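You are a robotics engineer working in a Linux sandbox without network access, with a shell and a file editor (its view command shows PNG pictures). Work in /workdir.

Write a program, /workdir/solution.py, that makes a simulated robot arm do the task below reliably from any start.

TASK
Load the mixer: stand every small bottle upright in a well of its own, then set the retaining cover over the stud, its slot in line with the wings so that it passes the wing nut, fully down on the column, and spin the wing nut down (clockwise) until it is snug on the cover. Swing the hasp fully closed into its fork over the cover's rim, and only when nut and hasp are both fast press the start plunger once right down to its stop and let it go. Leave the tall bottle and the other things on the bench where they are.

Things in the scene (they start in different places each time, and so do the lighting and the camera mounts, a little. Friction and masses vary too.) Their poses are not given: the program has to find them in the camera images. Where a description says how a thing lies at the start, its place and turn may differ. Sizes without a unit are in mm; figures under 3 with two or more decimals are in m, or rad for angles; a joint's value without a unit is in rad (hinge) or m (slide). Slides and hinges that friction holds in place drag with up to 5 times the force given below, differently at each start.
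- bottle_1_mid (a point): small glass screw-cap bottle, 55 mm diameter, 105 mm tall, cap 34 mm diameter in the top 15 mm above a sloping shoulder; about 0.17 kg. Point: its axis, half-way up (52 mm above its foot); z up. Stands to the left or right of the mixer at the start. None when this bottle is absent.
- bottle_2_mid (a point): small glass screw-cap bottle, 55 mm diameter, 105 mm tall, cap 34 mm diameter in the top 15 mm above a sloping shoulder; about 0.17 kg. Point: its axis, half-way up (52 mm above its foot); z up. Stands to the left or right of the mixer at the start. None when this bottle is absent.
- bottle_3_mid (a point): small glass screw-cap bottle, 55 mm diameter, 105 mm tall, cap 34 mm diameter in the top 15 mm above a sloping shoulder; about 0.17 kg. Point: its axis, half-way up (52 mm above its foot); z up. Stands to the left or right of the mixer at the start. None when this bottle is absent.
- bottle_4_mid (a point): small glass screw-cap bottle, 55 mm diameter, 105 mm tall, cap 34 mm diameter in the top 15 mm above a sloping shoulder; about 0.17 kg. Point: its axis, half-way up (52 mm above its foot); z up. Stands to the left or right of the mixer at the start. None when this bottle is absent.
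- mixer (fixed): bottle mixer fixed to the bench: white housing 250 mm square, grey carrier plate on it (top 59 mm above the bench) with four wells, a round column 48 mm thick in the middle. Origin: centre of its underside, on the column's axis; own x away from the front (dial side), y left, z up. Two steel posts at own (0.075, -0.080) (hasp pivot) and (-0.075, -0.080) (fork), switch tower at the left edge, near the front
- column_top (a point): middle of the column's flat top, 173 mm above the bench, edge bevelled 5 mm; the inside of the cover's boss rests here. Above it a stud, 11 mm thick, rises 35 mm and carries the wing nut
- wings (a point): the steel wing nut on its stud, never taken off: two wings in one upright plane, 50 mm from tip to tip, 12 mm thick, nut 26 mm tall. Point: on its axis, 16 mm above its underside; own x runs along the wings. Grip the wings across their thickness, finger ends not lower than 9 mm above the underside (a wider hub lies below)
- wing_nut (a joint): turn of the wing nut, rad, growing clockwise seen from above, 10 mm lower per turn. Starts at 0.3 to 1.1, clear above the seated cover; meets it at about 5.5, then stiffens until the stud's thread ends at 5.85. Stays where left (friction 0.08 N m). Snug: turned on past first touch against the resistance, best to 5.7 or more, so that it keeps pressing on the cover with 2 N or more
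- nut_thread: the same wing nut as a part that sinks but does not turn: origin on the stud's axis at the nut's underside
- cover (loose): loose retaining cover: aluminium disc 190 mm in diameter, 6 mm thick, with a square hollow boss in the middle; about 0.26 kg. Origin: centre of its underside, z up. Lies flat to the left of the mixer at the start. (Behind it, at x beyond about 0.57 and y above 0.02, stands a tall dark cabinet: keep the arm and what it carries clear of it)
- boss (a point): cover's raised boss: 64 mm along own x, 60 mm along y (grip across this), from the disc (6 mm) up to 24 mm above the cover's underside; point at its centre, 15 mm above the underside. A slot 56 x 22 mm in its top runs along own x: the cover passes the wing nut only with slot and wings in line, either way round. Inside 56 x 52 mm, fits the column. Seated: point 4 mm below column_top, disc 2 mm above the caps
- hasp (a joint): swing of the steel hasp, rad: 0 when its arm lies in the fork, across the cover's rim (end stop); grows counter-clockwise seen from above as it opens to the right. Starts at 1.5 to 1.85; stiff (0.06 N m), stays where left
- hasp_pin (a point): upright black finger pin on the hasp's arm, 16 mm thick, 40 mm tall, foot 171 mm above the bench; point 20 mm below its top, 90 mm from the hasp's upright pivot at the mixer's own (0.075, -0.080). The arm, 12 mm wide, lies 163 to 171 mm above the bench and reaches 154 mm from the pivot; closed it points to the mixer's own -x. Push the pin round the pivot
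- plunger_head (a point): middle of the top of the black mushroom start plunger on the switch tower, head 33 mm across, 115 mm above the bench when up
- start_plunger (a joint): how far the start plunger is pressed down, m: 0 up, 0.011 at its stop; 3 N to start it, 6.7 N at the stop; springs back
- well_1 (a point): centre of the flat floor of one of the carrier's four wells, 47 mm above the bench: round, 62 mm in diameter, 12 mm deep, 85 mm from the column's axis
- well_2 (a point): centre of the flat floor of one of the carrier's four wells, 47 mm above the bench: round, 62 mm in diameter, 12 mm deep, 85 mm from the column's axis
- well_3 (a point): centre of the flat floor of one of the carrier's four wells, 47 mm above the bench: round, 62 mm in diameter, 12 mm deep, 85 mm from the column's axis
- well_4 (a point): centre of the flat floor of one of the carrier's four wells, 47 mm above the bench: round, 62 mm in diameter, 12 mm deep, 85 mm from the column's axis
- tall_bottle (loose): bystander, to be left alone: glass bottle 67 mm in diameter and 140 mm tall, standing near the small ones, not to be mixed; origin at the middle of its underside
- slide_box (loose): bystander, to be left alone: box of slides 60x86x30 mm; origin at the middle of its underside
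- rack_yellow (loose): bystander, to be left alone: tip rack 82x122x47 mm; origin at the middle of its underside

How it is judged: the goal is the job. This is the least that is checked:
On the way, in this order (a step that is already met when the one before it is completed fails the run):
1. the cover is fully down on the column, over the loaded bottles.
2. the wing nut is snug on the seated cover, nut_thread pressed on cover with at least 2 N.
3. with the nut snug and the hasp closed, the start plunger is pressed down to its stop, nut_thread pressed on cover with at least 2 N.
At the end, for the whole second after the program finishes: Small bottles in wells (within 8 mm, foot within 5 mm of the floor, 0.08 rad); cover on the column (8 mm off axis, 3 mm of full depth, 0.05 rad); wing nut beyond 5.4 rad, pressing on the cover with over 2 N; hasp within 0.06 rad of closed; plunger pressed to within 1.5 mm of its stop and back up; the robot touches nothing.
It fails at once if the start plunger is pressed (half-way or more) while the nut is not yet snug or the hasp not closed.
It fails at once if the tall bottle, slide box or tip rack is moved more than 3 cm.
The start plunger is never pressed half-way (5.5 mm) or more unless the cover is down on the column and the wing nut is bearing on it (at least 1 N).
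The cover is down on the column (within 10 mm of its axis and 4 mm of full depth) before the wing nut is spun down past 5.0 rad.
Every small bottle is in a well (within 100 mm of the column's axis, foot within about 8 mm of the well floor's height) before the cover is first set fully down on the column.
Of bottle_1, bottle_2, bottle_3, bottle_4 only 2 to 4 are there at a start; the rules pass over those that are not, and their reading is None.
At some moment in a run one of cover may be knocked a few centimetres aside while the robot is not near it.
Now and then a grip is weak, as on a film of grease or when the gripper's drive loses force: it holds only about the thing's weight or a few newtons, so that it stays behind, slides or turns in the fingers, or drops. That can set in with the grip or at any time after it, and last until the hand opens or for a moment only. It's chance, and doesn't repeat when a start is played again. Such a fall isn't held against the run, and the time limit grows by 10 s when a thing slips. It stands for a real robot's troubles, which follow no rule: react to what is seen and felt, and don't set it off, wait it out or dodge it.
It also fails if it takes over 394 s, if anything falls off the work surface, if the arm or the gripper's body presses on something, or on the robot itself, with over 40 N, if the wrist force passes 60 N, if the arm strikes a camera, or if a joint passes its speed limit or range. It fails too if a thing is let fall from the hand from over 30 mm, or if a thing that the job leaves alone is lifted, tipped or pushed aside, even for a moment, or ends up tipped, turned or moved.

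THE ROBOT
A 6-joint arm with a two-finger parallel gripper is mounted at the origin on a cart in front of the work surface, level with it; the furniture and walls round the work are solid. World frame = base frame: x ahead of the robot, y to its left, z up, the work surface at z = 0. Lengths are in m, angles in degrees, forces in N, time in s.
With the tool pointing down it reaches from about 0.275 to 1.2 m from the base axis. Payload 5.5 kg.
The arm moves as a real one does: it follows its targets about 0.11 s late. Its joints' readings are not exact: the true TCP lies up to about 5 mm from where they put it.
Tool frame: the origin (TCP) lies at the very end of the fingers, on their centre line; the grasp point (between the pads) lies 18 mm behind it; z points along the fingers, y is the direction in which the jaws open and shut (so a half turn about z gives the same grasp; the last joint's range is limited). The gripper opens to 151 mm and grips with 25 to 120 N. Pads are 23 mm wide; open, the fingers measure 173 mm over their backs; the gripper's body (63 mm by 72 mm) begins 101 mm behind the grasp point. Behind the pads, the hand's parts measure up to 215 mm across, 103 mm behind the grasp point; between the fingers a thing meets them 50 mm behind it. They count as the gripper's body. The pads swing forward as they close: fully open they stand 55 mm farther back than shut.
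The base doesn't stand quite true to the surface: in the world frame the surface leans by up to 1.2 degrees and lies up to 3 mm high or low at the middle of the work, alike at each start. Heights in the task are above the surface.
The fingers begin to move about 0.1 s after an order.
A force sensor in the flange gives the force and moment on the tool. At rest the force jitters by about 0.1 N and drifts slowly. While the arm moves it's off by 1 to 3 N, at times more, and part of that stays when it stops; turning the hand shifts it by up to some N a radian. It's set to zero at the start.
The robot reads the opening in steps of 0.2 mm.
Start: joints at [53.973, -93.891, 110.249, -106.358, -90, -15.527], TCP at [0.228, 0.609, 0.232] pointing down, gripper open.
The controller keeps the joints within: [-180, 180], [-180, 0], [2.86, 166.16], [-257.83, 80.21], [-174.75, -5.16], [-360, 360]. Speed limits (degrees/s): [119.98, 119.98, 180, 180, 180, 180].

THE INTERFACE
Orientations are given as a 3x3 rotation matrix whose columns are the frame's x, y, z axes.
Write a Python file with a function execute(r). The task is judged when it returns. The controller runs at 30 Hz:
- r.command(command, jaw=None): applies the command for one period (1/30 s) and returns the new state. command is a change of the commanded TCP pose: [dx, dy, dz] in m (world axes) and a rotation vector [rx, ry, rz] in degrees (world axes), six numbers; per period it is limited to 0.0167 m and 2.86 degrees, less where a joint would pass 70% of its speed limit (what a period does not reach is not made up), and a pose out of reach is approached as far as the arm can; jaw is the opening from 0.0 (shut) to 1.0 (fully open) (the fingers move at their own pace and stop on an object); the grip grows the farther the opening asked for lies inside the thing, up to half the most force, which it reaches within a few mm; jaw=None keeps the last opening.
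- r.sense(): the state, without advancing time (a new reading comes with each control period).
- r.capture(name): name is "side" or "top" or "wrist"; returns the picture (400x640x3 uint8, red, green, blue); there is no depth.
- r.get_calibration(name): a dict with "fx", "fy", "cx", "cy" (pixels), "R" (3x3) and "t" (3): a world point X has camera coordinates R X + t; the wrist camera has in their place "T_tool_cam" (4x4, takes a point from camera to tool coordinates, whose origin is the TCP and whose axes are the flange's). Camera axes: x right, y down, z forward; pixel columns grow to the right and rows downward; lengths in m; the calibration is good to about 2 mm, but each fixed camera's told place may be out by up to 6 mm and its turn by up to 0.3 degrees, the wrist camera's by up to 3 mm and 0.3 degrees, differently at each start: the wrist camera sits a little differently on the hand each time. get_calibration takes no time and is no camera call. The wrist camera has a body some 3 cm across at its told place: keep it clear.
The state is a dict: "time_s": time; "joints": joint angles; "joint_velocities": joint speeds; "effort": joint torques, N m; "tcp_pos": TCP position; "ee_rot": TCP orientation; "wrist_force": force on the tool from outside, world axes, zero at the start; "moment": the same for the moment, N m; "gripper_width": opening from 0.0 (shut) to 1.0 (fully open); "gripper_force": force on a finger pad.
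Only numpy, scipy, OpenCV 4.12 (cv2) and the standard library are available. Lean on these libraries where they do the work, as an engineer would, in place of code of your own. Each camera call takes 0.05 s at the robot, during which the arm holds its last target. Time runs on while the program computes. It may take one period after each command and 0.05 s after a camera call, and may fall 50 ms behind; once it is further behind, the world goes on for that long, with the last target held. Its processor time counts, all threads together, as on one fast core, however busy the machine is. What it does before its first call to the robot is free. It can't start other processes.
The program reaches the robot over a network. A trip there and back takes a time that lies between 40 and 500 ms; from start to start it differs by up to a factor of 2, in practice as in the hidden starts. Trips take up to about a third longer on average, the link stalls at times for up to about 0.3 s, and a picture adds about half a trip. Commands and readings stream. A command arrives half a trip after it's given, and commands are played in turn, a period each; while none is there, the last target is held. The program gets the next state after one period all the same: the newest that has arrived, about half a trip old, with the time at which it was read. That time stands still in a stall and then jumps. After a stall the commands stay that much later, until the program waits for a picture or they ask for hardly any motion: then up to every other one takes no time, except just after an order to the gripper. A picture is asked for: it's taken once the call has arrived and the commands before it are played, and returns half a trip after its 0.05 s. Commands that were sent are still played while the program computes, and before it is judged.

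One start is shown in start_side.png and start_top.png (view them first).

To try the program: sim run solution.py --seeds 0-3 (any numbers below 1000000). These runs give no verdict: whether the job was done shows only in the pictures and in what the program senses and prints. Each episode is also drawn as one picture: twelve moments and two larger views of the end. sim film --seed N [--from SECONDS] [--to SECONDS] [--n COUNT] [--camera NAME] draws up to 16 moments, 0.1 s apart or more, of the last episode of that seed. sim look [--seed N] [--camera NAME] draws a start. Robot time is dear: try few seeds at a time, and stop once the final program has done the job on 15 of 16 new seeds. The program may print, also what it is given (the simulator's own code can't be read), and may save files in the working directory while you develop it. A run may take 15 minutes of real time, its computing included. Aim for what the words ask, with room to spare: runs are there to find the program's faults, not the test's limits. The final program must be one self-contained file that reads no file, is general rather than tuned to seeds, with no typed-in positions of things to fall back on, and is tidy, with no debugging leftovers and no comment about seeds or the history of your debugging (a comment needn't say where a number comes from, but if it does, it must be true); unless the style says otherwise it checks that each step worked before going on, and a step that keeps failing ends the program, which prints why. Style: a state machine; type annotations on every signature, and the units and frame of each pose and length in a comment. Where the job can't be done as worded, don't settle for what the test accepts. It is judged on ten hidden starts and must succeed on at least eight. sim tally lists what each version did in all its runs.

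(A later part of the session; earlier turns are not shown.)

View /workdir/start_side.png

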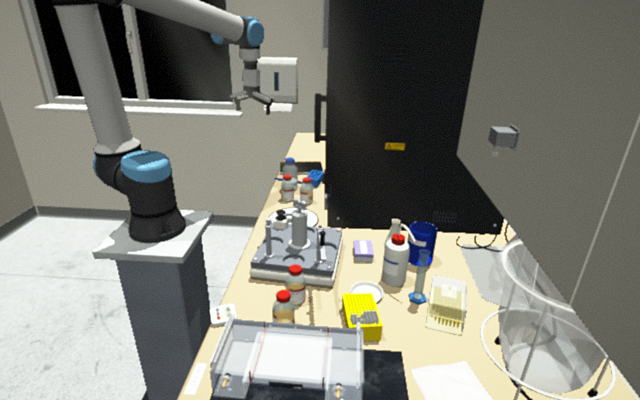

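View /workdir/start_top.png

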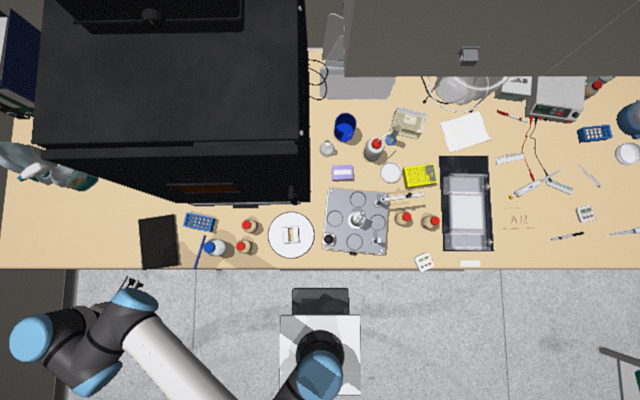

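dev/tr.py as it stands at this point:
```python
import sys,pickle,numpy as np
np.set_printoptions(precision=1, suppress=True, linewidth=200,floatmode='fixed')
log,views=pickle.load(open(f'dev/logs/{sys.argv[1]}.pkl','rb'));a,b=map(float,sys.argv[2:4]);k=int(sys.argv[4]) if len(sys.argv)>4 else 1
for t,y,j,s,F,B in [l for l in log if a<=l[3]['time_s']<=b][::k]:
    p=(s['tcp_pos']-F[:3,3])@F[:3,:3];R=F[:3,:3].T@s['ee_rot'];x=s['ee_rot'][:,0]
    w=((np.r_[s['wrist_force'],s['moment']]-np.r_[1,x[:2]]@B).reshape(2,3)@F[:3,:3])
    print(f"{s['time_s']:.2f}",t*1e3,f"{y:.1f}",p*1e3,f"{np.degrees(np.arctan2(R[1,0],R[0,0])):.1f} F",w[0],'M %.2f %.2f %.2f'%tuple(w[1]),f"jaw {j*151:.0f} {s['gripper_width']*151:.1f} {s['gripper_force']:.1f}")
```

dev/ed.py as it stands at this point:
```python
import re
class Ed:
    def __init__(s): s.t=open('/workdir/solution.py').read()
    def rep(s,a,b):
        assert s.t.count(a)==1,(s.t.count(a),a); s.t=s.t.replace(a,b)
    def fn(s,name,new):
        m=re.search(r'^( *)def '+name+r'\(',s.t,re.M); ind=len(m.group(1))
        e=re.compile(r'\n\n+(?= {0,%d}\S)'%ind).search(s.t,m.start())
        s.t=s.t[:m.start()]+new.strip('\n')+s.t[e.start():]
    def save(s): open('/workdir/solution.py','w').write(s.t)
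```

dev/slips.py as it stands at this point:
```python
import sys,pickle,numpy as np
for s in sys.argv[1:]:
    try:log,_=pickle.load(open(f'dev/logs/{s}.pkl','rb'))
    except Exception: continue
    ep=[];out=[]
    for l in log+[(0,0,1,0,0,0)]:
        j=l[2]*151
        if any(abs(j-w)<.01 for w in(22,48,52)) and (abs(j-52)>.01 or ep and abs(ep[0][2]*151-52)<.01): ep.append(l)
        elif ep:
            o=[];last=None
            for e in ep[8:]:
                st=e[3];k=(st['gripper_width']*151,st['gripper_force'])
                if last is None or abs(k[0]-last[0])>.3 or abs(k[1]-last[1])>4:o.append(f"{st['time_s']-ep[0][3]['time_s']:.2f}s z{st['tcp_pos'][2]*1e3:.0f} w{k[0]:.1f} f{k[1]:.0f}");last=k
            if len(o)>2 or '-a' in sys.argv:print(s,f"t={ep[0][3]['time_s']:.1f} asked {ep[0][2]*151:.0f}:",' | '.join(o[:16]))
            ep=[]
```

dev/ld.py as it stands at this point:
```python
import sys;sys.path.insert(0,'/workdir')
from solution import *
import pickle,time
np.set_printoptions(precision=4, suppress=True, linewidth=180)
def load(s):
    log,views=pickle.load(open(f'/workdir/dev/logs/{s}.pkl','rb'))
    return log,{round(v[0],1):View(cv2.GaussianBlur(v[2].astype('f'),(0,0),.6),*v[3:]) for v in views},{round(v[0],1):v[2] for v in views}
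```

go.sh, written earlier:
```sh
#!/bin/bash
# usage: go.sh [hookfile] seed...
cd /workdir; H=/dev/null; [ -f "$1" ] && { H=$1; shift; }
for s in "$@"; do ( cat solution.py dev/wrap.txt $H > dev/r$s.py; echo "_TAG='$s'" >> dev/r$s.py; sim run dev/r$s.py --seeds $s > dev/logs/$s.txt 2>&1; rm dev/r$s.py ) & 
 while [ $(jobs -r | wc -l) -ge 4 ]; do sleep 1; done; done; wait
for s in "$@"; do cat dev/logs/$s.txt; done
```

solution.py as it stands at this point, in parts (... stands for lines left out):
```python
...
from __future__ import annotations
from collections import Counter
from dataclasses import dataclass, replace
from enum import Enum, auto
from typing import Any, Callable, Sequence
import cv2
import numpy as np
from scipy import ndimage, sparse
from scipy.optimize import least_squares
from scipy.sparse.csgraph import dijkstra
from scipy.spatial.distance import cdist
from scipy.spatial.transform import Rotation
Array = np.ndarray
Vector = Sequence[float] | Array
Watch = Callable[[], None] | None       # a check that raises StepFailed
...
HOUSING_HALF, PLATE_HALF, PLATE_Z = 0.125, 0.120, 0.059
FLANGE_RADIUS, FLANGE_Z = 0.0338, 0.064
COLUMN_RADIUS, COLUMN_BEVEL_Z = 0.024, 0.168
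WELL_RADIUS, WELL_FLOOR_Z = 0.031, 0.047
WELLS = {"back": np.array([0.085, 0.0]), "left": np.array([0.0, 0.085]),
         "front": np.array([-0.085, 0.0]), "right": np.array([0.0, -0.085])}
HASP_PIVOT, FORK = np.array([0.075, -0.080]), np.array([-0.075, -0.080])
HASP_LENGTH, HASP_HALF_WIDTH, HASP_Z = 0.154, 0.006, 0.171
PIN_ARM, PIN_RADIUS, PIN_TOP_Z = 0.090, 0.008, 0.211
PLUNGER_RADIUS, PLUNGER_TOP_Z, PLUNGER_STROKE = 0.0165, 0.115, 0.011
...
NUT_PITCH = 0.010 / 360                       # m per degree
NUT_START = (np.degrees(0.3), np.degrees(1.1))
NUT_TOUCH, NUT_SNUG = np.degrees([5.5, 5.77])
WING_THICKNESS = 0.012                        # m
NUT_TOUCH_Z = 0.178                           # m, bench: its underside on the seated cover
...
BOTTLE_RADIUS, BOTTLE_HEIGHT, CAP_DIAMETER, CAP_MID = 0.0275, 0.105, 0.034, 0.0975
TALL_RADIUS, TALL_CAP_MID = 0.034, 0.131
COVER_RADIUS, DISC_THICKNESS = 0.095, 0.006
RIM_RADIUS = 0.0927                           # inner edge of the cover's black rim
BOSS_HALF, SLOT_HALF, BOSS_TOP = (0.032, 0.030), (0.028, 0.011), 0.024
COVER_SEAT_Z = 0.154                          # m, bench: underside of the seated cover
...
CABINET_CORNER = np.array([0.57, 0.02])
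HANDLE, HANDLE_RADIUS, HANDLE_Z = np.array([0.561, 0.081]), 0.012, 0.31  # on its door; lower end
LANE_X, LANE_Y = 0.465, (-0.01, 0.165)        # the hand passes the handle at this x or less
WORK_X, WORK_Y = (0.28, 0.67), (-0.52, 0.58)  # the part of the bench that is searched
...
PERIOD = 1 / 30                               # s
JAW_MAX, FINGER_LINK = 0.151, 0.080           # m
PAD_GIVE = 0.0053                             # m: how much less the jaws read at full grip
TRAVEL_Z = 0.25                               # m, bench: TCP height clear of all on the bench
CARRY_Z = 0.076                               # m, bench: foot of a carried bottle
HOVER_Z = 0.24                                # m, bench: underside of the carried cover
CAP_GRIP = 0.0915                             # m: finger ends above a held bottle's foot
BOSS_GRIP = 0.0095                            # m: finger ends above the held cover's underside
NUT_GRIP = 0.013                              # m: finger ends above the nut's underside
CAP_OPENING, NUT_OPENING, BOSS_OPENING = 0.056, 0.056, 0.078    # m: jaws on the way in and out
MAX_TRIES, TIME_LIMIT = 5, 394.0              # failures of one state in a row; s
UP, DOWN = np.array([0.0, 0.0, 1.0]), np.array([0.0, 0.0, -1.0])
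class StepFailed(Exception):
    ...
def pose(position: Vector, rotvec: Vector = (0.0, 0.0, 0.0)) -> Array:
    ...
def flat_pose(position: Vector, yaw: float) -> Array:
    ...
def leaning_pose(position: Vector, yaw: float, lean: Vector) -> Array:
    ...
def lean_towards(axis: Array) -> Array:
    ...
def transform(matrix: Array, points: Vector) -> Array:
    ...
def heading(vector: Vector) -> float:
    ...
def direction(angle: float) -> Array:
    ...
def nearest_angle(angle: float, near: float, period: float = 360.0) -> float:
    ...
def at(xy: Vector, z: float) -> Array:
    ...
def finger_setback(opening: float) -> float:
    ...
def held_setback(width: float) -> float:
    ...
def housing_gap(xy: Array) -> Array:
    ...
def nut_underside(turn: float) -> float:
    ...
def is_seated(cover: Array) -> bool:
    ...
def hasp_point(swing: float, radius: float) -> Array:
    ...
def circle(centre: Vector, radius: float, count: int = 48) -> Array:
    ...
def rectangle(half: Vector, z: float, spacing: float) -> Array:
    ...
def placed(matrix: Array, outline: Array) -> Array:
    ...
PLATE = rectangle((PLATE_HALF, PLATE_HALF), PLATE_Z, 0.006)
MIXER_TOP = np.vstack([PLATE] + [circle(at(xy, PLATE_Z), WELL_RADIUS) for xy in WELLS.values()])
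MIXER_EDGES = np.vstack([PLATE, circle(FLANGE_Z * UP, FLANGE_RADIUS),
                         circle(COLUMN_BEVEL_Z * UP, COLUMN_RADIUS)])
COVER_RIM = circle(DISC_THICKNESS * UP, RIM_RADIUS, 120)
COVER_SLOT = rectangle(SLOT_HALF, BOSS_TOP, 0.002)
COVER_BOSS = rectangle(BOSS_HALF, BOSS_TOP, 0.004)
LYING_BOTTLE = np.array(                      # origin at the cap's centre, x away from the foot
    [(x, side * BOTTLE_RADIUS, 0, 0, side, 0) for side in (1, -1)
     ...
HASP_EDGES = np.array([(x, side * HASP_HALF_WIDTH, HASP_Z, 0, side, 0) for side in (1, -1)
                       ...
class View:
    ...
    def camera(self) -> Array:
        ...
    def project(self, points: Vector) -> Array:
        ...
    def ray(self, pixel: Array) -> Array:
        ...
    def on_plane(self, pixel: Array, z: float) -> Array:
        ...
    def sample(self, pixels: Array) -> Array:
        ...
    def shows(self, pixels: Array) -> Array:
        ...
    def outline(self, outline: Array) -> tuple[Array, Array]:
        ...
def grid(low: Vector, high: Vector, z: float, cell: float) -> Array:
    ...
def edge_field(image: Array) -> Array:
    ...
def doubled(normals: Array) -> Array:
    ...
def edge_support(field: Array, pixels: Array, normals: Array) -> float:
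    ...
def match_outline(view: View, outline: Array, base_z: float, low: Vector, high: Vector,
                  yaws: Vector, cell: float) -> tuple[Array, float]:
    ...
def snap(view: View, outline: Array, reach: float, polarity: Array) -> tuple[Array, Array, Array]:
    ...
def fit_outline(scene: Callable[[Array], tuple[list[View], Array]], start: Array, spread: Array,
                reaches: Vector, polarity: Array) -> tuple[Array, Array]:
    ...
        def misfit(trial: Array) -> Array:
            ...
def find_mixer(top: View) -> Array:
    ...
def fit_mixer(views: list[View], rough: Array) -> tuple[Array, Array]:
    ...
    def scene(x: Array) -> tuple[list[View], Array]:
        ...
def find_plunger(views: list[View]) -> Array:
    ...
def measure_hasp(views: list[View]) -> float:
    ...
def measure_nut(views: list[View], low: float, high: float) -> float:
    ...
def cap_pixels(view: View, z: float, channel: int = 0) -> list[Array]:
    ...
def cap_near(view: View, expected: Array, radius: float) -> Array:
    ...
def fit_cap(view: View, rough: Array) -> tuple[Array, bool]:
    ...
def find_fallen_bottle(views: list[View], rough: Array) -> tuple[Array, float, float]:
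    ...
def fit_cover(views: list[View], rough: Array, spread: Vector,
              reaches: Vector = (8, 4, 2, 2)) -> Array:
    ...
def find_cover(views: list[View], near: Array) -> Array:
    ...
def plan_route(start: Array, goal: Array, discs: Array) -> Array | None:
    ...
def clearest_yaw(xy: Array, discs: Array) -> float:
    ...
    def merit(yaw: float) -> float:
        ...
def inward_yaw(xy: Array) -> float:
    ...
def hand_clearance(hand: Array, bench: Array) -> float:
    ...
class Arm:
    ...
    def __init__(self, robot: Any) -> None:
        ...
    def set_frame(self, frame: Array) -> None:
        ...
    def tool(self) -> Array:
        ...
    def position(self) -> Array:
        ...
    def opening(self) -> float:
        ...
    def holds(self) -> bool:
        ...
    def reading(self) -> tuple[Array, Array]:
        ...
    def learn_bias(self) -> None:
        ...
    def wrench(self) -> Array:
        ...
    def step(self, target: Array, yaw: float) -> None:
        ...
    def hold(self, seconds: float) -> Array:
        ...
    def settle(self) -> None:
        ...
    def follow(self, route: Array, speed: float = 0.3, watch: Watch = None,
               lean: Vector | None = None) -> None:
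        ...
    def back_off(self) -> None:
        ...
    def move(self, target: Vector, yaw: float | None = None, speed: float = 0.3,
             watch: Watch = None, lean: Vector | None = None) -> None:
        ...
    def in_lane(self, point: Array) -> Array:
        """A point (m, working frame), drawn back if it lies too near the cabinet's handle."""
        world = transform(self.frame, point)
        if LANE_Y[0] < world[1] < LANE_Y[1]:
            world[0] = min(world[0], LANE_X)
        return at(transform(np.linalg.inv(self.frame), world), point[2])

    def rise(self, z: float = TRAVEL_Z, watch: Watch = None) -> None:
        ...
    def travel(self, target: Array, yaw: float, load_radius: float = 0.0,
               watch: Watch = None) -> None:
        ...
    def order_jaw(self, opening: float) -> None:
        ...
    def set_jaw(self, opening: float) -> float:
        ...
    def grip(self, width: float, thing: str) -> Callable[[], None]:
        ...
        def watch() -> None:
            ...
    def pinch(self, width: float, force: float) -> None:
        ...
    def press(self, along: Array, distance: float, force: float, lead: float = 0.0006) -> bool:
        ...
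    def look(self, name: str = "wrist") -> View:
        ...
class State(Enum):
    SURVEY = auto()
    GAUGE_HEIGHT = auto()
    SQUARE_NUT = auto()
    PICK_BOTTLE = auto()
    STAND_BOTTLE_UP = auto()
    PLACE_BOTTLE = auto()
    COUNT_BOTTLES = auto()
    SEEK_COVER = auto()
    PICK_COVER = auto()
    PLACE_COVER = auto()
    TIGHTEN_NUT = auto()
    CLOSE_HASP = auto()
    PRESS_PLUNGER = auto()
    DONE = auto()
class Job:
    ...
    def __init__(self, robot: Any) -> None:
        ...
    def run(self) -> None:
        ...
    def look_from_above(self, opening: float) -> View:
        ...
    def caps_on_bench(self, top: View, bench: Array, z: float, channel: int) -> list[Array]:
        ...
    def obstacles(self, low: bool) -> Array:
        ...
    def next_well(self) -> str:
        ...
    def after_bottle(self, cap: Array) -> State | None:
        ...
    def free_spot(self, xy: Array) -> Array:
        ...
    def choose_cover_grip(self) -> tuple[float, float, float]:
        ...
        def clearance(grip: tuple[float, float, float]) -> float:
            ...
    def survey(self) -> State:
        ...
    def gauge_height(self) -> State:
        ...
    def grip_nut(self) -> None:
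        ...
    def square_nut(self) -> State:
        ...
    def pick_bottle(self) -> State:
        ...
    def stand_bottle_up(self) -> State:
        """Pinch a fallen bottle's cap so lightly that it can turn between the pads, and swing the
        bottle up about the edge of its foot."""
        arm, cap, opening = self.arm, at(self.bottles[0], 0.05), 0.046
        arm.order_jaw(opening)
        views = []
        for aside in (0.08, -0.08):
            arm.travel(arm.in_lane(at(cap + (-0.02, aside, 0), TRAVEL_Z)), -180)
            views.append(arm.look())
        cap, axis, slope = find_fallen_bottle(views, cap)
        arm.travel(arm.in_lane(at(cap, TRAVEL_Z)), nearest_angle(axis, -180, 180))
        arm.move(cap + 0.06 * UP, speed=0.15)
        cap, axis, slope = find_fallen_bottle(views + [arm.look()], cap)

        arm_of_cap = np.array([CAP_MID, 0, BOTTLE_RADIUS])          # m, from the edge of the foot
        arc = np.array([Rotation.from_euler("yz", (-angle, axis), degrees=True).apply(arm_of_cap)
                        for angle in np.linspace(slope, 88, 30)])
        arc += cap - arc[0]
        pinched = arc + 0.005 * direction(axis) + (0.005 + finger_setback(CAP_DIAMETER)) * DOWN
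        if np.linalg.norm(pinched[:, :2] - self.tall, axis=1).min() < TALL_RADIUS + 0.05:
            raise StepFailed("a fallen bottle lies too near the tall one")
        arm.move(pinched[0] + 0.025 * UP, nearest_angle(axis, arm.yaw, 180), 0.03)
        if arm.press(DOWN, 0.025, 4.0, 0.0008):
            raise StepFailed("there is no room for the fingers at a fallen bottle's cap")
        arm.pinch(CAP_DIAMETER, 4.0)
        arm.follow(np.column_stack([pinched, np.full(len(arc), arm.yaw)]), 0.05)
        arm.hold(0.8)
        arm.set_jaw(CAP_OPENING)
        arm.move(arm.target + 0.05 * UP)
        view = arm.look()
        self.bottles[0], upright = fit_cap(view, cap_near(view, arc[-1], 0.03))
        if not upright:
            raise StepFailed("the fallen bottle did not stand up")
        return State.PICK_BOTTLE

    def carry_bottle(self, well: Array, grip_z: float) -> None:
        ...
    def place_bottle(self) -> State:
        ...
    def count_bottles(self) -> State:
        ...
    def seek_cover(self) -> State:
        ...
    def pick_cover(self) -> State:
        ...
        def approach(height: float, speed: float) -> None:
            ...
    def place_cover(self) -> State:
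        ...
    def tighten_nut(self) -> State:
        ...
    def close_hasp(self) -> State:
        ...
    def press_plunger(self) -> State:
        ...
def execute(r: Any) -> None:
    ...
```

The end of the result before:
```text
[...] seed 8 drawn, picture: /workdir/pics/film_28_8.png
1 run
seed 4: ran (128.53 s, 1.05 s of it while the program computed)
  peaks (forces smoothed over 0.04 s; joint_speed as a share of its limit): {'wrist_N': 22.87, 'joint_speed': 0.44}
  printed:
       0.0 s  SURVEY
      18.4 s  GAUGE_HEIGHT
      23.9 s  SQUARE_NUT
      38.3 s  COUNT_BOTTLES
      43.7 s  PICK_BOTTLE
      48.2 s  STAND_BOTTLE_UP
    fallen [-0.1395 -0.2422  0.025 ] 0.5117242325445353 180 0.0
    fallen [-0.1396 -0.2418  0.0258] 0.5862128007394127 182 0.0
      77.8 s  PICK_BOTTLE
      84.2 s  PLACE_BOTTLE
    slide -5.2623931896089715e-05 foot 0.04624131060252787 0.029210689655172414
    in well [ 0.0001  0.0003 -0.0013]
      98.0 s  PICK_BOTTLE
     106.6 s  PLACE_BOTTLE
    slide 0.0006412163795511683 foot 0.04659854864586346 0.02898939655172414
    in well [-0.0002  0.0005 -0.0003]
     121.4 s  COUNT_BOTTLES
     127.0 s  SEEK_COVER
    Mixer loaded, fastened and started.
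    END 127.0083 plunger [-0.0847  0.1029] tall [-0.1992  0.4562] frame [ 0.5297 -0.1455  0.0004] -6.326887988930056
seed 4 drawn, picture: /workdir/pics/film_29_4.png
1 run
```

```bash
cd /workdir; python3 dev/tr.py 8 84 94 10; sim film --seed 8 --from 87 --to 93.5 --n 12 --camera wrist; sim film --seed 4 --from 71 --to 77.5 --n 12 --camera wrist
```

```bash
cd /workdir; python3 -c "
import cv2,glob,os,numpy as np
f=sorted(glob.glob('pics/part_*'),key=os.path.getmtime)[-2:];cv2.imwrite('/tmp/a.png',np.vstack([cv2.imread(x) for x in f]))"
```

View /tmp/a.png

```text
84.03 [-142.8  483.7   16.4] -208.0 [-142.8  483.7   16.4] 152.0 F [ 0.2 -0.1  0.1] M 0.03 -0.02 0.00 jaw 36 36.1 0.0
84.36 [-142.8  483.7   16.4] -208.0 [-142.8  483.7   16.4] 152.0 F [ 0.3 -0.1  0.1] M 0.05 -0.02 0.00 jaw 35 35.2 0.0
84.69 [-142.8  483.7   16.4] -208.0 [-142.8  483.7   16.4] 152.0 F [ 0.4 -0.1  0.2] M 0.04 -0.01 -0.01 jaw 35 35.2 0.0
85.02 [-142.8  483.7   16.4] -208.0 [-142.8  483.7   16.4] 152.0 F [ 0.3 -0.1  0.1] M 0.04 -0.03 -0.01 jaw 34 34.7 0.0
85.36 [-142.8  483.7   16.4] -208.0 [-142.8  483.7   16.4] 152.0 F [ 0.3 -0.1  0.2] M 0.04 -0.02 0.00 jaw 34 34.3 0.0
85.69 [-142.8  483.7   16.4] -208.0 [-142.8  483.7   16.4] 152.0 F [ 0.1 -0.1  0.2] M 0.03 -0.02 -0.01 jaw 34 34.3 0.0
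86.02 [-142.8  483.7   16.4] -208.0 [-142.8  483.7   16.4] 152.0 F [0.3 0.1 0.2] M 0.08 -0.03 0.00 jaw 34 33.6 0.1
86.35 [-142.8  483.7   16.4] -208.0 [-142.8  483.7   16.4] 152.0 F [ 0.3 -0.1  0.1] M 0.08 -0.04 0.00 jaw 33 33.6 0.1
86.67 [-142.8  483.7   16.4] -208.0 [-142.8  483.7   16.5] 152.0 F [-0.5 -0.1  1.8] M -0.02 0.27 -0.00 jaw 33 33.0 6.4
87.03 [-142.5  483.5   17.6] -208.0 [-142.8  483.7   16.4] 152.0 F [-0.3 -0.2  1.5] M -0.01 0.27 -0.02 jaw 33 33.0 6.4
87.36 [-138.9  481.6   28.9] -208.0 [-141.9  483.1   20.2] 152.0 F [-0.1 -0.2 -2.1] M 0.10 0.04 0.00 jaw 33 33.0 6.3
87.68 [-132.0  478.0   43.5] -208.0 [-137.0  480.5   33.5] 152.0 F [ 0.6 -0.3 -1.3] M 0.06 0.06 -0.01 jaw 33 33.0 6.3
88.03 [-123.2  473.3   56.6] -208.0 [-129.3  476.5   48.1] 152.0 F [-0.2 -0.1 -1.3] M 0.10 0.06 -0.00 jaw 33 33.0 6.9
88.35 [-112.6  467.7   68.0] -208.0 [-120.1  471.5   60.3] 152.0 F [-0.3 -0.5 -2.0] M 0.09 0.06 0.01 jaw 33 33.0 7.4
88.69 [-100.5  461.2   77.2] -208.0 [-108.7  465.5   71.2] 152.0 F [ 0.4 -0.1 -2.5] M 0.10 0.06 -0.01 jaw 33 33.0 7.4
89.03 [-87.2 454.2  84.1] -208.0 [-96.2 458.8  79.7] 152.0 F [ 0.0 -0.5 -2.2] M 0.08 0.04 0.01 jaw 33 33.0 7.4
89.31 [-73.2 446.7  88.5] -208.0 [-84.7 452.7  85.0] 152.0 F [-0.2 -0.4 -1.6] M 0.09 0.06 -0.00 jaw 33 33.0 7.4
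89.69 [-58.6 439.0  90.2] -208.0 [-73.3 446.6  88.3] 152.0 F [-0.2 -0.0 -1.9] M 0.10 0.08 -0.01 jaw 33 33.0 7.4
90.01 [-44.1 431.2  89.2] -208.0 [-59.6 439.4  90.0] 152.0 F [-0.3  0.1 -2.0] M 0.08 0.06 -0.01 jaw 33 33.0 7.4
90.36 [-35.8 426.8  87.4] -208.0 [-44.4 431.3  89.0] 152.0 F [-0.6 -0.1 -2.0] M 0.07 0.02 -0.01 jaw 33 33.0 7.4
90.67 [-35.5 426.6  87.3] -208.0 [-36.3 426.9  87.3] 152.0 F [ 0.1  0.1 -1.9] M 0.07 0.01 -0.01 jaw 33 33.0 7.4
91.02 [-35.5 426.6  87.3] -208.0 [-35.6 426.6  87.1] 152.0 F [-0.0  0.1 -1.7] M 0.08 0.05 -0.00 jaw 33 33.0 7.4
91.34 [-35.5 426.6  87.3] -208.0 [-35.6 426.6  87.1] 152.0 F [-0.2  0.1 -1.7] M 0.09 0.05 -0.02 jaw 56 33.0 7.4
91.68 [-35.5 426.6  87.3] -208.0 [-35.5 426.6  87.3] 152.0 F [-0.0  0.0 -0.1] M 0.04 -0.01 -0.01 jaw 56 56.0 0.0
92.03 [-35.5 426.6 110.4] -208.0 [-35.7 426.6  89.8] 152.0 F [-0.3 -0.4 -1.6] M 0.05 -0.01 -0.01 jaw 56 56.0 0.0
92.35 [-35.5 426.6 137.3] -208.0 [-35.0 426.7 120.5] 152.0 F [0.0 0.2 2.0] M 0.06 -0.05 -0.00 jaw 56 56.0 0.0
92.69 [-35.5 426.6 137.3] -208.0 [-35.2 426.7 136.6] 152.0 F [ 0.3 -0.5  0.6] M 0.04 -0.02 0.00 jaw 56 56.0 0.0
93.29 [-35.5 426.6 137.3] -208.0 [-35.5 426.6 137.3] 152.0 F [ 0.3 -0.3 -0.4] M 0.05 -0.02 -0.01 jaw 56 56.0 0.0
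93.62 [-35.5 426.6 137.3] -208.0 [-35.5 426.6 137.3] 152.0 F [ 0.2 -0.3 -0.6] M 0.04 -0.01 -0.01 jaw 56 56.0 0.0
93.95 [-35.5 426.6 146.6] -208.0 [-35.5 426.6 137.3] 152.0 F [ 0.2 -0.5 -0.6] M 0.04 -0.02 -0.01 jaw 56 56.0 0.0
picture: /workdir/pics/part_5_8.png
picture: /workdir/pics/part_6_4.png
```

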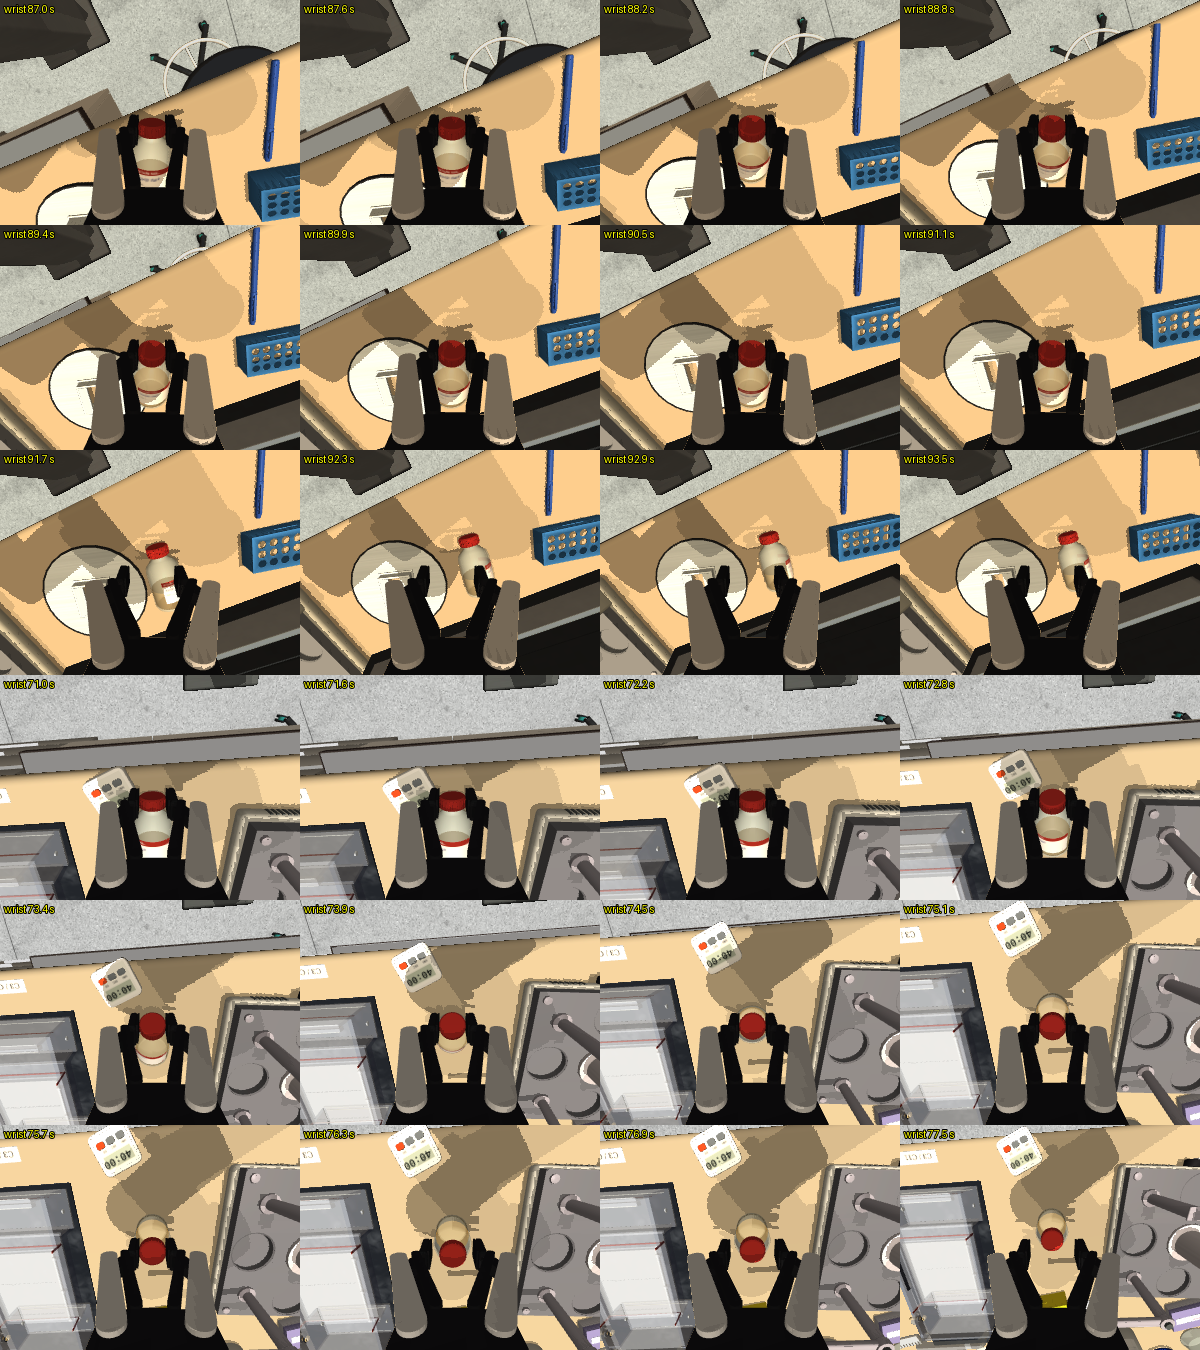

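```bash
cd /workdir; python3 dev/tr.py 4 70 76 20 | cut -c1-8,60-; python3 - <<'E'
import sys;sys.path.insert(0,'dev')
from ed import Ed
e=Ed()
e.fn('pinch','''
    def pinch(self, width: float, force: float) -> Callable[[], None]:
        """Close on a thing of about a width (m) until a pad feels a light force (N). Returns the
        regulator that keeps it so, to be called each period."""
        def regulate() -> None:
            lack = np.clip(force - self.state["gripper_force"], -force, force)
            self.order_jaw(self.jaw * JAW_MAX - 7e-5 * lack * PERIOD)

        self.set_jaw(width + 0.003)
        self.order_jaw(width)
        for _ in range(round(12 / PERIOD)):
            regulate()
            self.step(self.target, self.yaw)
            if 0.8 < self.state["gripper_force"] / force < 1.2:
                return regulate
        raise StepFailed("no light hold could be found")
''')
e.rep('''        arm.pinch(CAP_DIAMETER, 4.0)
        arm.follow(np.column_stack([pinched, np.full(len(arc), arm.yaw)]), 0.05)
''','''        regulate = arm.pinch(CAP_DIAMETER, 2.5)
        arm.follow(np.array([(*arm.in_lane(point), arm.yaw) for point in pinched]), 0.04, regulate)
''')
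e.rep("cap_near(view, arc[-1], 0.03)","cap_near(view, arm.in_lane(arc[-1]), 0.035)")
e.rep('''        if LANE_Y[0] < world[1] < LANE_Y[1]:
            world[0] = min(world[0], LANE_X)
''','''        if world[1] > LANE_Y[0]:
            world[0] = min(world[0], LANE_X if world[1] < LANE_Y[1] else CABINET_CORNER[0] - 0.05)
''')
e.rep("drawn back if it lies too near the cabinet's handle.","drawn back if it is too near the cabinet for the hand.")
e.rep('''        arm.move(pinched[0] + 0.025 * UP, nearest_angle(axis, arm.yaw, 180), 0.03)
        if arm.press(DOWN, 0.025, 4.0, 0.0008):''','''        arm.move(pinched[0] + 0.025 * UP, nearest_angle(axis, arm.yaw, 180), 0.03)
        if arm.press(DOWN, 0.025, 4.0, 0.0009):''')
e.save()
E
(dev/go.sh dev/hA8.txt 8 & dev/go.sh 10 11 12; wait) | grep -v "^1 run"; python3 dev/slips.py 10 11 12 | grep -v "^.\{0,160\}f6[0-2]$"
```

```text
70.03 [--178.0 F [-0.1 -0.2  0.4] M 0.02 -0.00 0.01 jaw 34 34.5 0.0
70.69 [--178.0 F [-0.1 -0.2  0.7] M 0.08 0.06 0.00 jaw 34 33.6 0.9
71.27 [--178.0 F [-0.6 -0.1  1.6] M 0.14 0.24 0.01 jaw 33 33.2 5.2
72.03 [--178.0 F [-0.0 -0.3 -1.1] M 0.02 0.03 0.00 jaw 33 33.2 5.1
72.69 [--178.0 F [ 0.4 -0.5 -1.4] M 0.09 0.05 0.02 jaw 33 33.2 4.9
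73.37 [ -178.0 F [ 0.2  0.2 -1.4] M 0.08 0.01 0.02 jaw 33 33.2 4.5
74.02 [ -178.0 F [-1.2  0.3 -0.1] M 0.09 0.17 0.02 jaw 33 33.2 4.2
74.68 [ -178.0 F [-0.5  0.8  5.4] M 0.25 0.12 0.01 jaw 33 33.2 4.5
75.36 [ -178.0 F [1.0 0.2 6.6] M 0.30 -0.53 -0.01 jaw 33 33.2 4.9
seed 8: ran (121.07 s, 1.23 s of it while the program computed)
  peaks (forces smoothed over 0.04 s; joint_speed as a share of its limit): {'wrist_N': 21.81, 'joint_speed': 0.45}
  printed:
       0.0 s  SURVEY
      17.2 s  GAUGE_HEIGHT
      23.8 s  SQUARE_NUT
      38.6 s  COUNT_BOTTLES
      41.6 s  PICK_BOTTLE
      49.7 s  PLACE_BOTTLE
    slide -0.00016547398885308207 foot 0.045721659221744426 0.029210689655172414
    in well [ 0.      0.0006 -0.0015]
      62.1 s  PICK_BOTTLE
      66.4 s  STAND_BOTTLE_UP
    fallen [-0.1384  0.4816  0.0233] 0.4257717223822889 154 0.0
    fallen [-0.1387  0.4815  0.0234] 0.4620665165949158 152 0.0
      95.4 s  PICK_BOTTLE
     101.4 s  PLACE_BOTTLE
    slide 0.0005734973504167296 foot 0.04632210831250849 0.029210689655172414
    in well [-0.0002  0.0007 -0.0011]
     114.0 s  COUNT_BOTTLES
     119.6 s  SEEK_COVER
    Mixer loaded, fastened and started.
    END 119.575 plunger [-0.085   0.1029] tall [ 0.003  -0.3019] frame [ 0.5176 -0.1311  0.0003] 3.454196612540502
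seed 8 drawn, picture: /workdir/pics/film_31_8.png
seed 10: ran (198.51 s, 1.19 s of it while the program computed)
  peaks (forces smoothed over 0.04 s; joint_speed as a share of its limit): {'wrist_N': 24.37, 'joint_speed': 0.44}
  printed:
       0.0 s  SURVEY
      18.6 s  GAUGE_HEIGHT
      25.1 s  SQUARE_NUT
      30.9 s  PICK_BOTTLE
      39.2 s  PLACE_BOTTLE
    slide -0.00036355722321870787 foot 0.045641563042271405 0.029210689655172414
    in well [-0.      0.0002 -0.0017]
      53.6 s  PICK_BOTTLE
      61.9 s  PLACE_BOTTLE
    slide 0.0011076438069962113 foot 0.04530614328397978 0.028546810344827585
    in well [ 0.0004 -0.0003 -0.0011]
      78.4 s  PICK_BOTTLE
      86.7 s  PLACE_BOTTLE
              failed: the bottle has slipped
      87.8 s  COUNT_BOTTLES
      91.4 s  PICK_BOTTLE
      97.6 s  PLACE_BOTTLE
    slide 0.0004426345307607382 foot 0.046130484186855614 0.02898939655172414
    in well [-0.0006  0.0001 -0.0005]
     113.8 s  COUNT_BOTTLES
     119.3 s  SEEK_COVER
    cover from above [-0.0926  0.2608  0.    ] 0.893467128276825
     120.7 s  PICK_COVER
    cover [-0.0931  0.2658  0.0005] [ 0.0021 -0.0086  1.    ] -154.53546273672745 -180.0 0.0 0.0
     131.6 s  PLACE_COVER
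    held [-0.0003 -0.0001  0.2396] [0.0021 0.0105 0.9999]
    seat 0.15250804900260753
    seated [ 0.0002 -0.0005  0.1522] [-0.0013  0.0039  1.    ]
     155.6 s  TIGHTEN_NUT
    nut 330.8554005205902 329.8554005205902 0.33969103424676206 0.08460608394287408
     172.8 s  CLOSE_HASP
    hasp True -0.5
     187.1 s  PRESS_PLUNGER
    plunger True 0.10441346112385282
    Mixer loaded, fastened and started.
    END 196.9417 plunger [-0.085   0.1028] tall [ 0.0741 -0.2511] frame [ 0.53   -0.1545  0.0004] -5.366361637385361
seed 10 drawn, picture: /workdir/pics/film_32_10.png
seed 11: ran (148.27 s, 1.15 s of it while the program computed)
  peaks (forces smoothed over 0.04 s; joint_speed as a share of its limit): {'wrist_N': 24.64, 'joint_speed': 0.46}
  printed:
       0.0 s  SURVEY
      17.5 s  GAUGE_HEIGHT
      23.4 s  SQUARE_NUT
      28.5 s  PICK_BOTTLE
      36.2 s  PLACE_BOTTLE
    slide 5.706139294447965e-05 foot 0.04579418713787611 0.029210689655172414
    in well [ 0.0002  0.0002 -0.001 ]
      48.8 s  PICK_BOTTLE
      56.4 s  PLACE_BOTTLE
    slide 0.0010503187408180403 foot 0.04620188526176627 0.028768103448275864
    in well [-0.0007  0.0001 -0.0008]
      69.7 s  COUNT_BOTTLES
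      75.1 s  SEEK_COVER
    cover from above [-0.1285  0.3141  0.    ] 0.8528213500976562
      76.3 s  PICK_COVER
    cover [-0.1264  0.3145  0.0009] [ 0.     -0.0042  1.    ] -165.27046460576474 -180.0 0.0 0.0
      86.1 s  PLACE_COVER
    held [-0.0007  0.0001  0.2399] [-0.0037  0.0072  1.    ]
    seat 0.15277918526233578
    seated [ 0.0003 -0.0004  0.1525] [-0.0007  0.0048  1.    ]
     106.7 s  TIGHTEN_NUT
    nut 330.68873385392357 327.68873385392357 0.34329813035928075 0.09453534563199177
     123.6 s  CLOSE_HASP
    hasp True -0.5
     137.3 s  PRESS_PLUNGER
    plunger True 0.104475341830206
    Mixer loaded, fastened and started.
    END 146.7583 plunger [-0.0854  0.1029] tall [-0.1633  0.5236] frame [ 0.5133 -0.1459  0.0005] -7.038344695823938
seed 11 drawn, picture: /workdir/pics/film_30_11.png
seed 12: ran (190.22 s, 1.12 s of it while the program computed)
  peaks (forces smoothed over 0.04 s; joint_speed as a share of its limit): {'wrist_N': 24.22, 'joint_speed': 0.47}
  printed:
       0.0 s  SURVEY
      16.9 s  GAUGE_HEIGHT
      23.7 s  SQUARE_NUT
      29.0 s  PICK_BOTTLE
      36.8 s  PLACE_BOTTLE
    slide 6.787634213342719e-05 foot 0.04608953511050026 0.028768103448275864
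    in well [-0.0008 -0.0005 -0.0012]
      50.0 s  PICK_BOTTLE
      56.3 s  PLACE_BOTTLE
    slide -0.0004242692624653599 foot 0.04650682591348296 0.02898939655172414
    in well [-0.0003  0.     -0.0013]
      68.8 s  PICK_BOTTLE
      76.8 s  PLACE_BOTTLE
    slide 0.0002974071905047504 foot 0.04628902061422624 0.02898939655172414
    in well [-0.0005 -0.0006 -0.0006]
      91.0 s  PICK_BOTTLE
     100.3 s  PLACE_BOTTLE
    slide 0.00048165020852714013 foot 0.04599727014091032 0.02898939655172414
    in well [-0.0005  0.0003 -0.0008]
     113.7 s  COUNT_BOTTLES
     119.1 s  SEEK_COVER
    cover from above [-0.0893  0.3225  0.    ] 0.8977094292640686
     120.2 s  PICK_COVER
    cover [-0.0889  0.3253  0.001 ] [ 0.0041 -0.0055  1.    ] -137.18701649986448 -180.0 0.0 0.0
     130.0 s  PLACE_COVER
    held [-0.0003 -0.0001  0.234 ] [-0.0054  0.0067  1.    ]
    seat 0.1528258120567784
    seated [ 0.0002 -0.0004  0.1528] [ 0.0011 -0.0006  1.    ]
     149.8 s  TIGHTEN_NUT
    nut 330.68873385392357 329.68873385392357 0.29252059547460296 0.09777757154109702
     166.7 s  CLOSE_HASP
    hasp True 0.0
     179.7 s  PRESS_PLUNGER
    plunger True 0.10438486113520859
    Mixer loaded, fastened and started.
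    END 188.7083 plunger [-0.0851  0.1031] tall [-0.0691  0.4812] frame [ 0.516  -0.1323  0.0004] -4.925935268393487
seed 12 drawn, picture: /workdir/pics/film_33_12.png
10 t=86.3 asked 22: 0.27s z88 w30.8 f35 | 0.30s z88 w30.1 f44 | 0.33s z88 w29.0 f61 | 0.47s z88 w31.4 f22 | 0.52s z88 w31.9 f17 | 0.83s z92 w31.9 f12 | 0.93s z101 w30.8 f9 | 0.96s z103 w25.0 f0 | 0.98s z105 w23.0 f0 | 1.01s z109 w22.1 f0
12 t=129.0 asked 48: 0.27s z3 w57.8 f64 | 4.30s z245 w58.4 f52 | 4.33s z245 w59.1 f29 | 4.37s z245 w57.3 f58 | 4.40s z245 w57.1 f71
```

```bash
cd /workdir; mkdir -p dev/tops; time for s in $(seq 100 159); do f=$(sim look --seed $s --camera top | sed 's/picture: //'); mv $f dev/tops/$s.png; done
cd dev; cat > t5.py <<'E'
from ld import *
log,V,raw=load(0);v0=V[min(V)];ims=[];rows=[]
for s in range(100,160):
    im=cv2.imread(f'tops/{s}.png');v=replace(v0,image=cv2.GaussianBlur(im[...,::-1].astype('f'),(0,0),.6))
    m,sup=match_outline(v,MIXER_TOP,0,(.28,-.52),(.67,.58),np.arange(-14,15,1),.003);t=replace(v,carrier=np.linalg.inv(m));j=Job.__new__(Job)
    caps=j.caps_on_bench(t,m,CAP_MID,0);bl=j.caps_on_bench(t,m,.131,2);h=measure_hasp([t])
    arm=np.array([hasp_point(h,r) for r in np.linspace(0,.154,30)])
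    d=min(np.linalg.norm(arm-c[:2],axis=1).min() for c in caps);dt=min(np.linalg.norm(bl[0][:2]-c[:2]) for c in caps)
    print(s,round(sup,2),len(caps),sum(c[1]>0 for c in caps),'hasp',h,round(d*1e3),'tall',round(dt*1e3),bl[0][:2].round(2),'minr',round(min(housing_gap(c[:2]) for c in caps)*1e3))
    rows.append((d,s,im))
rows.sort(key=lambda r:r[0]);c=[cv2.resize(r[2][160:280,330:460],None,fx=3.5,fy=3.5,interpolation=cv2.INTER_CUBIC) for r in rows[:8]]
cv2.imwrite('/tmp/a.png',np.vstack([np.hstack(c[:4]),np.hstack(c[4:])]))
E
python3 t5.py
```

View /tmp/a.png

```text
100 0.55 2 1 hasp 100.0 45 tall 100 [-0.16  0.53] minr 96
101 0.58 2 1 hasp 106.0 131 tall 147 [-0.08  0.52] minr 134
102 0.55 4 2 hasp 95.0 32 tall 120 [-0.13  0.4 ] minr 66
103 0.58 2 1 hasp 72.5 18 tall 98 [-0.09 -0.22] minr 107
104 0.46 2 1 hasp 99.0 163 tall 90 [-0.12  0.44] minr 82
105 0.58 3 2 hasp 90.5 71 tall 104 [-0.09 -0.2 ] minr 117
106 0.51 3 1 hasp 88.5 51 tall 93 [-0.12  0.58] minr 82
107 0.53 2 1 hasp 95.5 174 tall 69 [0.02 0.58] minr 129
108 0.55 2 2 hasp 77.0 551 tall 688 [-0.05 -0.24] minr 322
109 0.51 2 1 hasp 88.0 66 tall 116 [-0.05  0.51] minr 174
110 0.51 2 2 hasp 103.5 546 tall 644 [-0.09 -0.2 ] minr 319
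111 0.51 2 1 hasp 86.5 108 tall 106 [-0.07  0.58] minr 65
112 0.54 4 2 hasp 91.5 45 tall 102 [-0.17  0.53] minr 73
113 0.58 3 3 hasp 105.0 501 tall 639 [ 0.   -0.24] minr 262
114 0.54 2 1 hasp 95.5 158 tall 100 [-0.09  0.45] minr 114
115 0.53 3 1 hasp 89.0 89 tall 147 [0.03 0.49] minr 90
116 0.5 2 1 hasp 99.5 129 tall 120 [0.02 0.47] minr 140
117 0.52 2 1 hasp 90.5 46 tall 122 [-0.16  0.48] minr 75
118 0.58 3 2 hasp 87.5 40 tall 96 [-0.04 -0.3 ] minr 146
119 0.54 2 2 hasp 85.0 476 tall 644 [-0.02 -0.26] minr 254
120 0.53 2 1 hasp 96.0 185 tall 128 [-0.02  0.47] minr 69
121 0.54 2 1 hasp 101.5 175 tall 96 [-0.01  0.48] minr 157
122 0.51 3 1 hasp 96.0 49 tall 97 [-0.06  0.47] minr 119
123 0.56 4 3 hasp 102.0 68 tall 88 [-0.05 -0.23] minr 94
124 0.52 3 2 hasp 108.5 141 tall 94 [-0.04 -0.19] minr 156
125 0.5 3 1 hasp 98.5 95 tall 118 [-0.08  0.47] minr 71
126 0.51 4 2 hasp 86.5 102 tall 106 [-0.06  0.51] minr 87
127 0.5 3 1 hasp 95.5 87 tall 102 [-0.05  0.4 ] minr 66
128 0.53 4 2 hasp 108.5 95 tall 94 [-0.16  0.54] minr 76
129 0.55 2 1 hasp 107.0 122 tall 70 [ 0.02 -0.25] minr 66
130 0.55 2 2 hasp 95.0 584 tall 121 [-0.12  0.42] minr 370
131 0.53 2 2 hasp 107.5 557 tall 716 [ 0.04 -0.26] minr 311
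132 0.53 3 2 hasp 96.5 170 tall 104 [-0.08  0.42] minr 111
133 0.52 4 3 hasp 92.5 49 tall 115 [-0.08 -0.21] minr 74
134 0.5 2 1 hasp 102.0 198 tall 98 [-0.11  0.41] minr 171
135 0.51 2 1 hasp 81.5 123 tall 95 [-0.06  0.57] minr 84
136 0.5 3 3 hasp 96.5 507 tall 662 [-0.04 -0.24] minr 296
137 0.55 4 2 hasp 85.5 55 tall 112 [-0.09  0.57] minr 100
138 0.5 4 2 hasp 101.0 51 tall 94 [-0.08  0.46] minr 130
139 0.58 2 1 hasp 97.0 87 tall 94 [-0.08  0.51] minr 163
140 0.5 3 2 hasp 98.0 135 tall 90 [ 0.04 -0.24] minr 72
141 0.5 2 1 hasp 101.0 112 tall 134 [-0.18  0.53] minr 192
142 0.55 3 1 hasp 105.5 93 tall 96 [-0.06  0.49] minr 61
143 0.54 3 3 hasp 103.0 492 tall 611 [-0.07 -0.2 ] minr 280
144 0.53 4 3 hasp 87.0 111 tall 90 [ 0.04 -0.22] minr 136
145 0.51 4 3 hasp 99.0 148 tall 98 [ 0.05 -0.26] minr 150
146 0.48 3 2 hasp 88.0 129 tall 112 [ 0.06 -0.25] minr 148
147 0.54 2 1 hasp 92.0 42 tall 140 [-0.09 -0.21] minr 122
148 0.5 2 2 hasp 109.0 534 tall 712 [ 0.01 -0.27] minr 322
149 0.54 4 2 hasp 90.0 75 tall 126 [-0.08  0.57] minr 109
150 0.59 3 1 hasp 101.5 58 tall 103 [-0.06  0.48] minr 72
151 0.47 2 1 hasp 5.0 113 tall 110 [ 0.03 -0.18] minr 81
152 0.56 2 1 hasp 99.0 145 tall 98 [-0.08  0.56] minr 87
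153 0.54 4 2 hasp 110.5 123 tall 112 [-0.02  0.52] minr 62
154 0.5 4 3 hasp 87.0 25 tall 124 [-0.06 -0.21] minr 130
155 0.53 4 2 hasp 108.5 62 tall 98 [-0.12  0.44] minr 130
156 0.48 2 1 hasp 99.5 55 tall 218 [-0.06  0.52] minr 93

real	4m39.193s
user	0m3.279s
sys	0m1.004s
Traceback (most recent call last):
  File "/workdir/dev/t5.py", line 8, in <module>
    d=min(np.linalg.norm(arm-c[:2],axis=1).min() for c in caps);dt=min(np.linalg.norm(bl[0][:2]-c[:2]) for c in caps)
                                                                   ~~~^^^^^^^^^^^^^^^^^^^^^^^^^^^^^^^^^^^^^^^^^^^^^^^
  File "/workdir/dev/t5.py", line 8, in <genexpr>
    d=min(np.linalg.norm(arm-c[:2],axis=1).min() for c in caps);dt=min(np.linalg.norm(bl[0][:2]-c[:2]) for c in caps)
                                                                                      ~~^^^
IndexError: list index out of range
```

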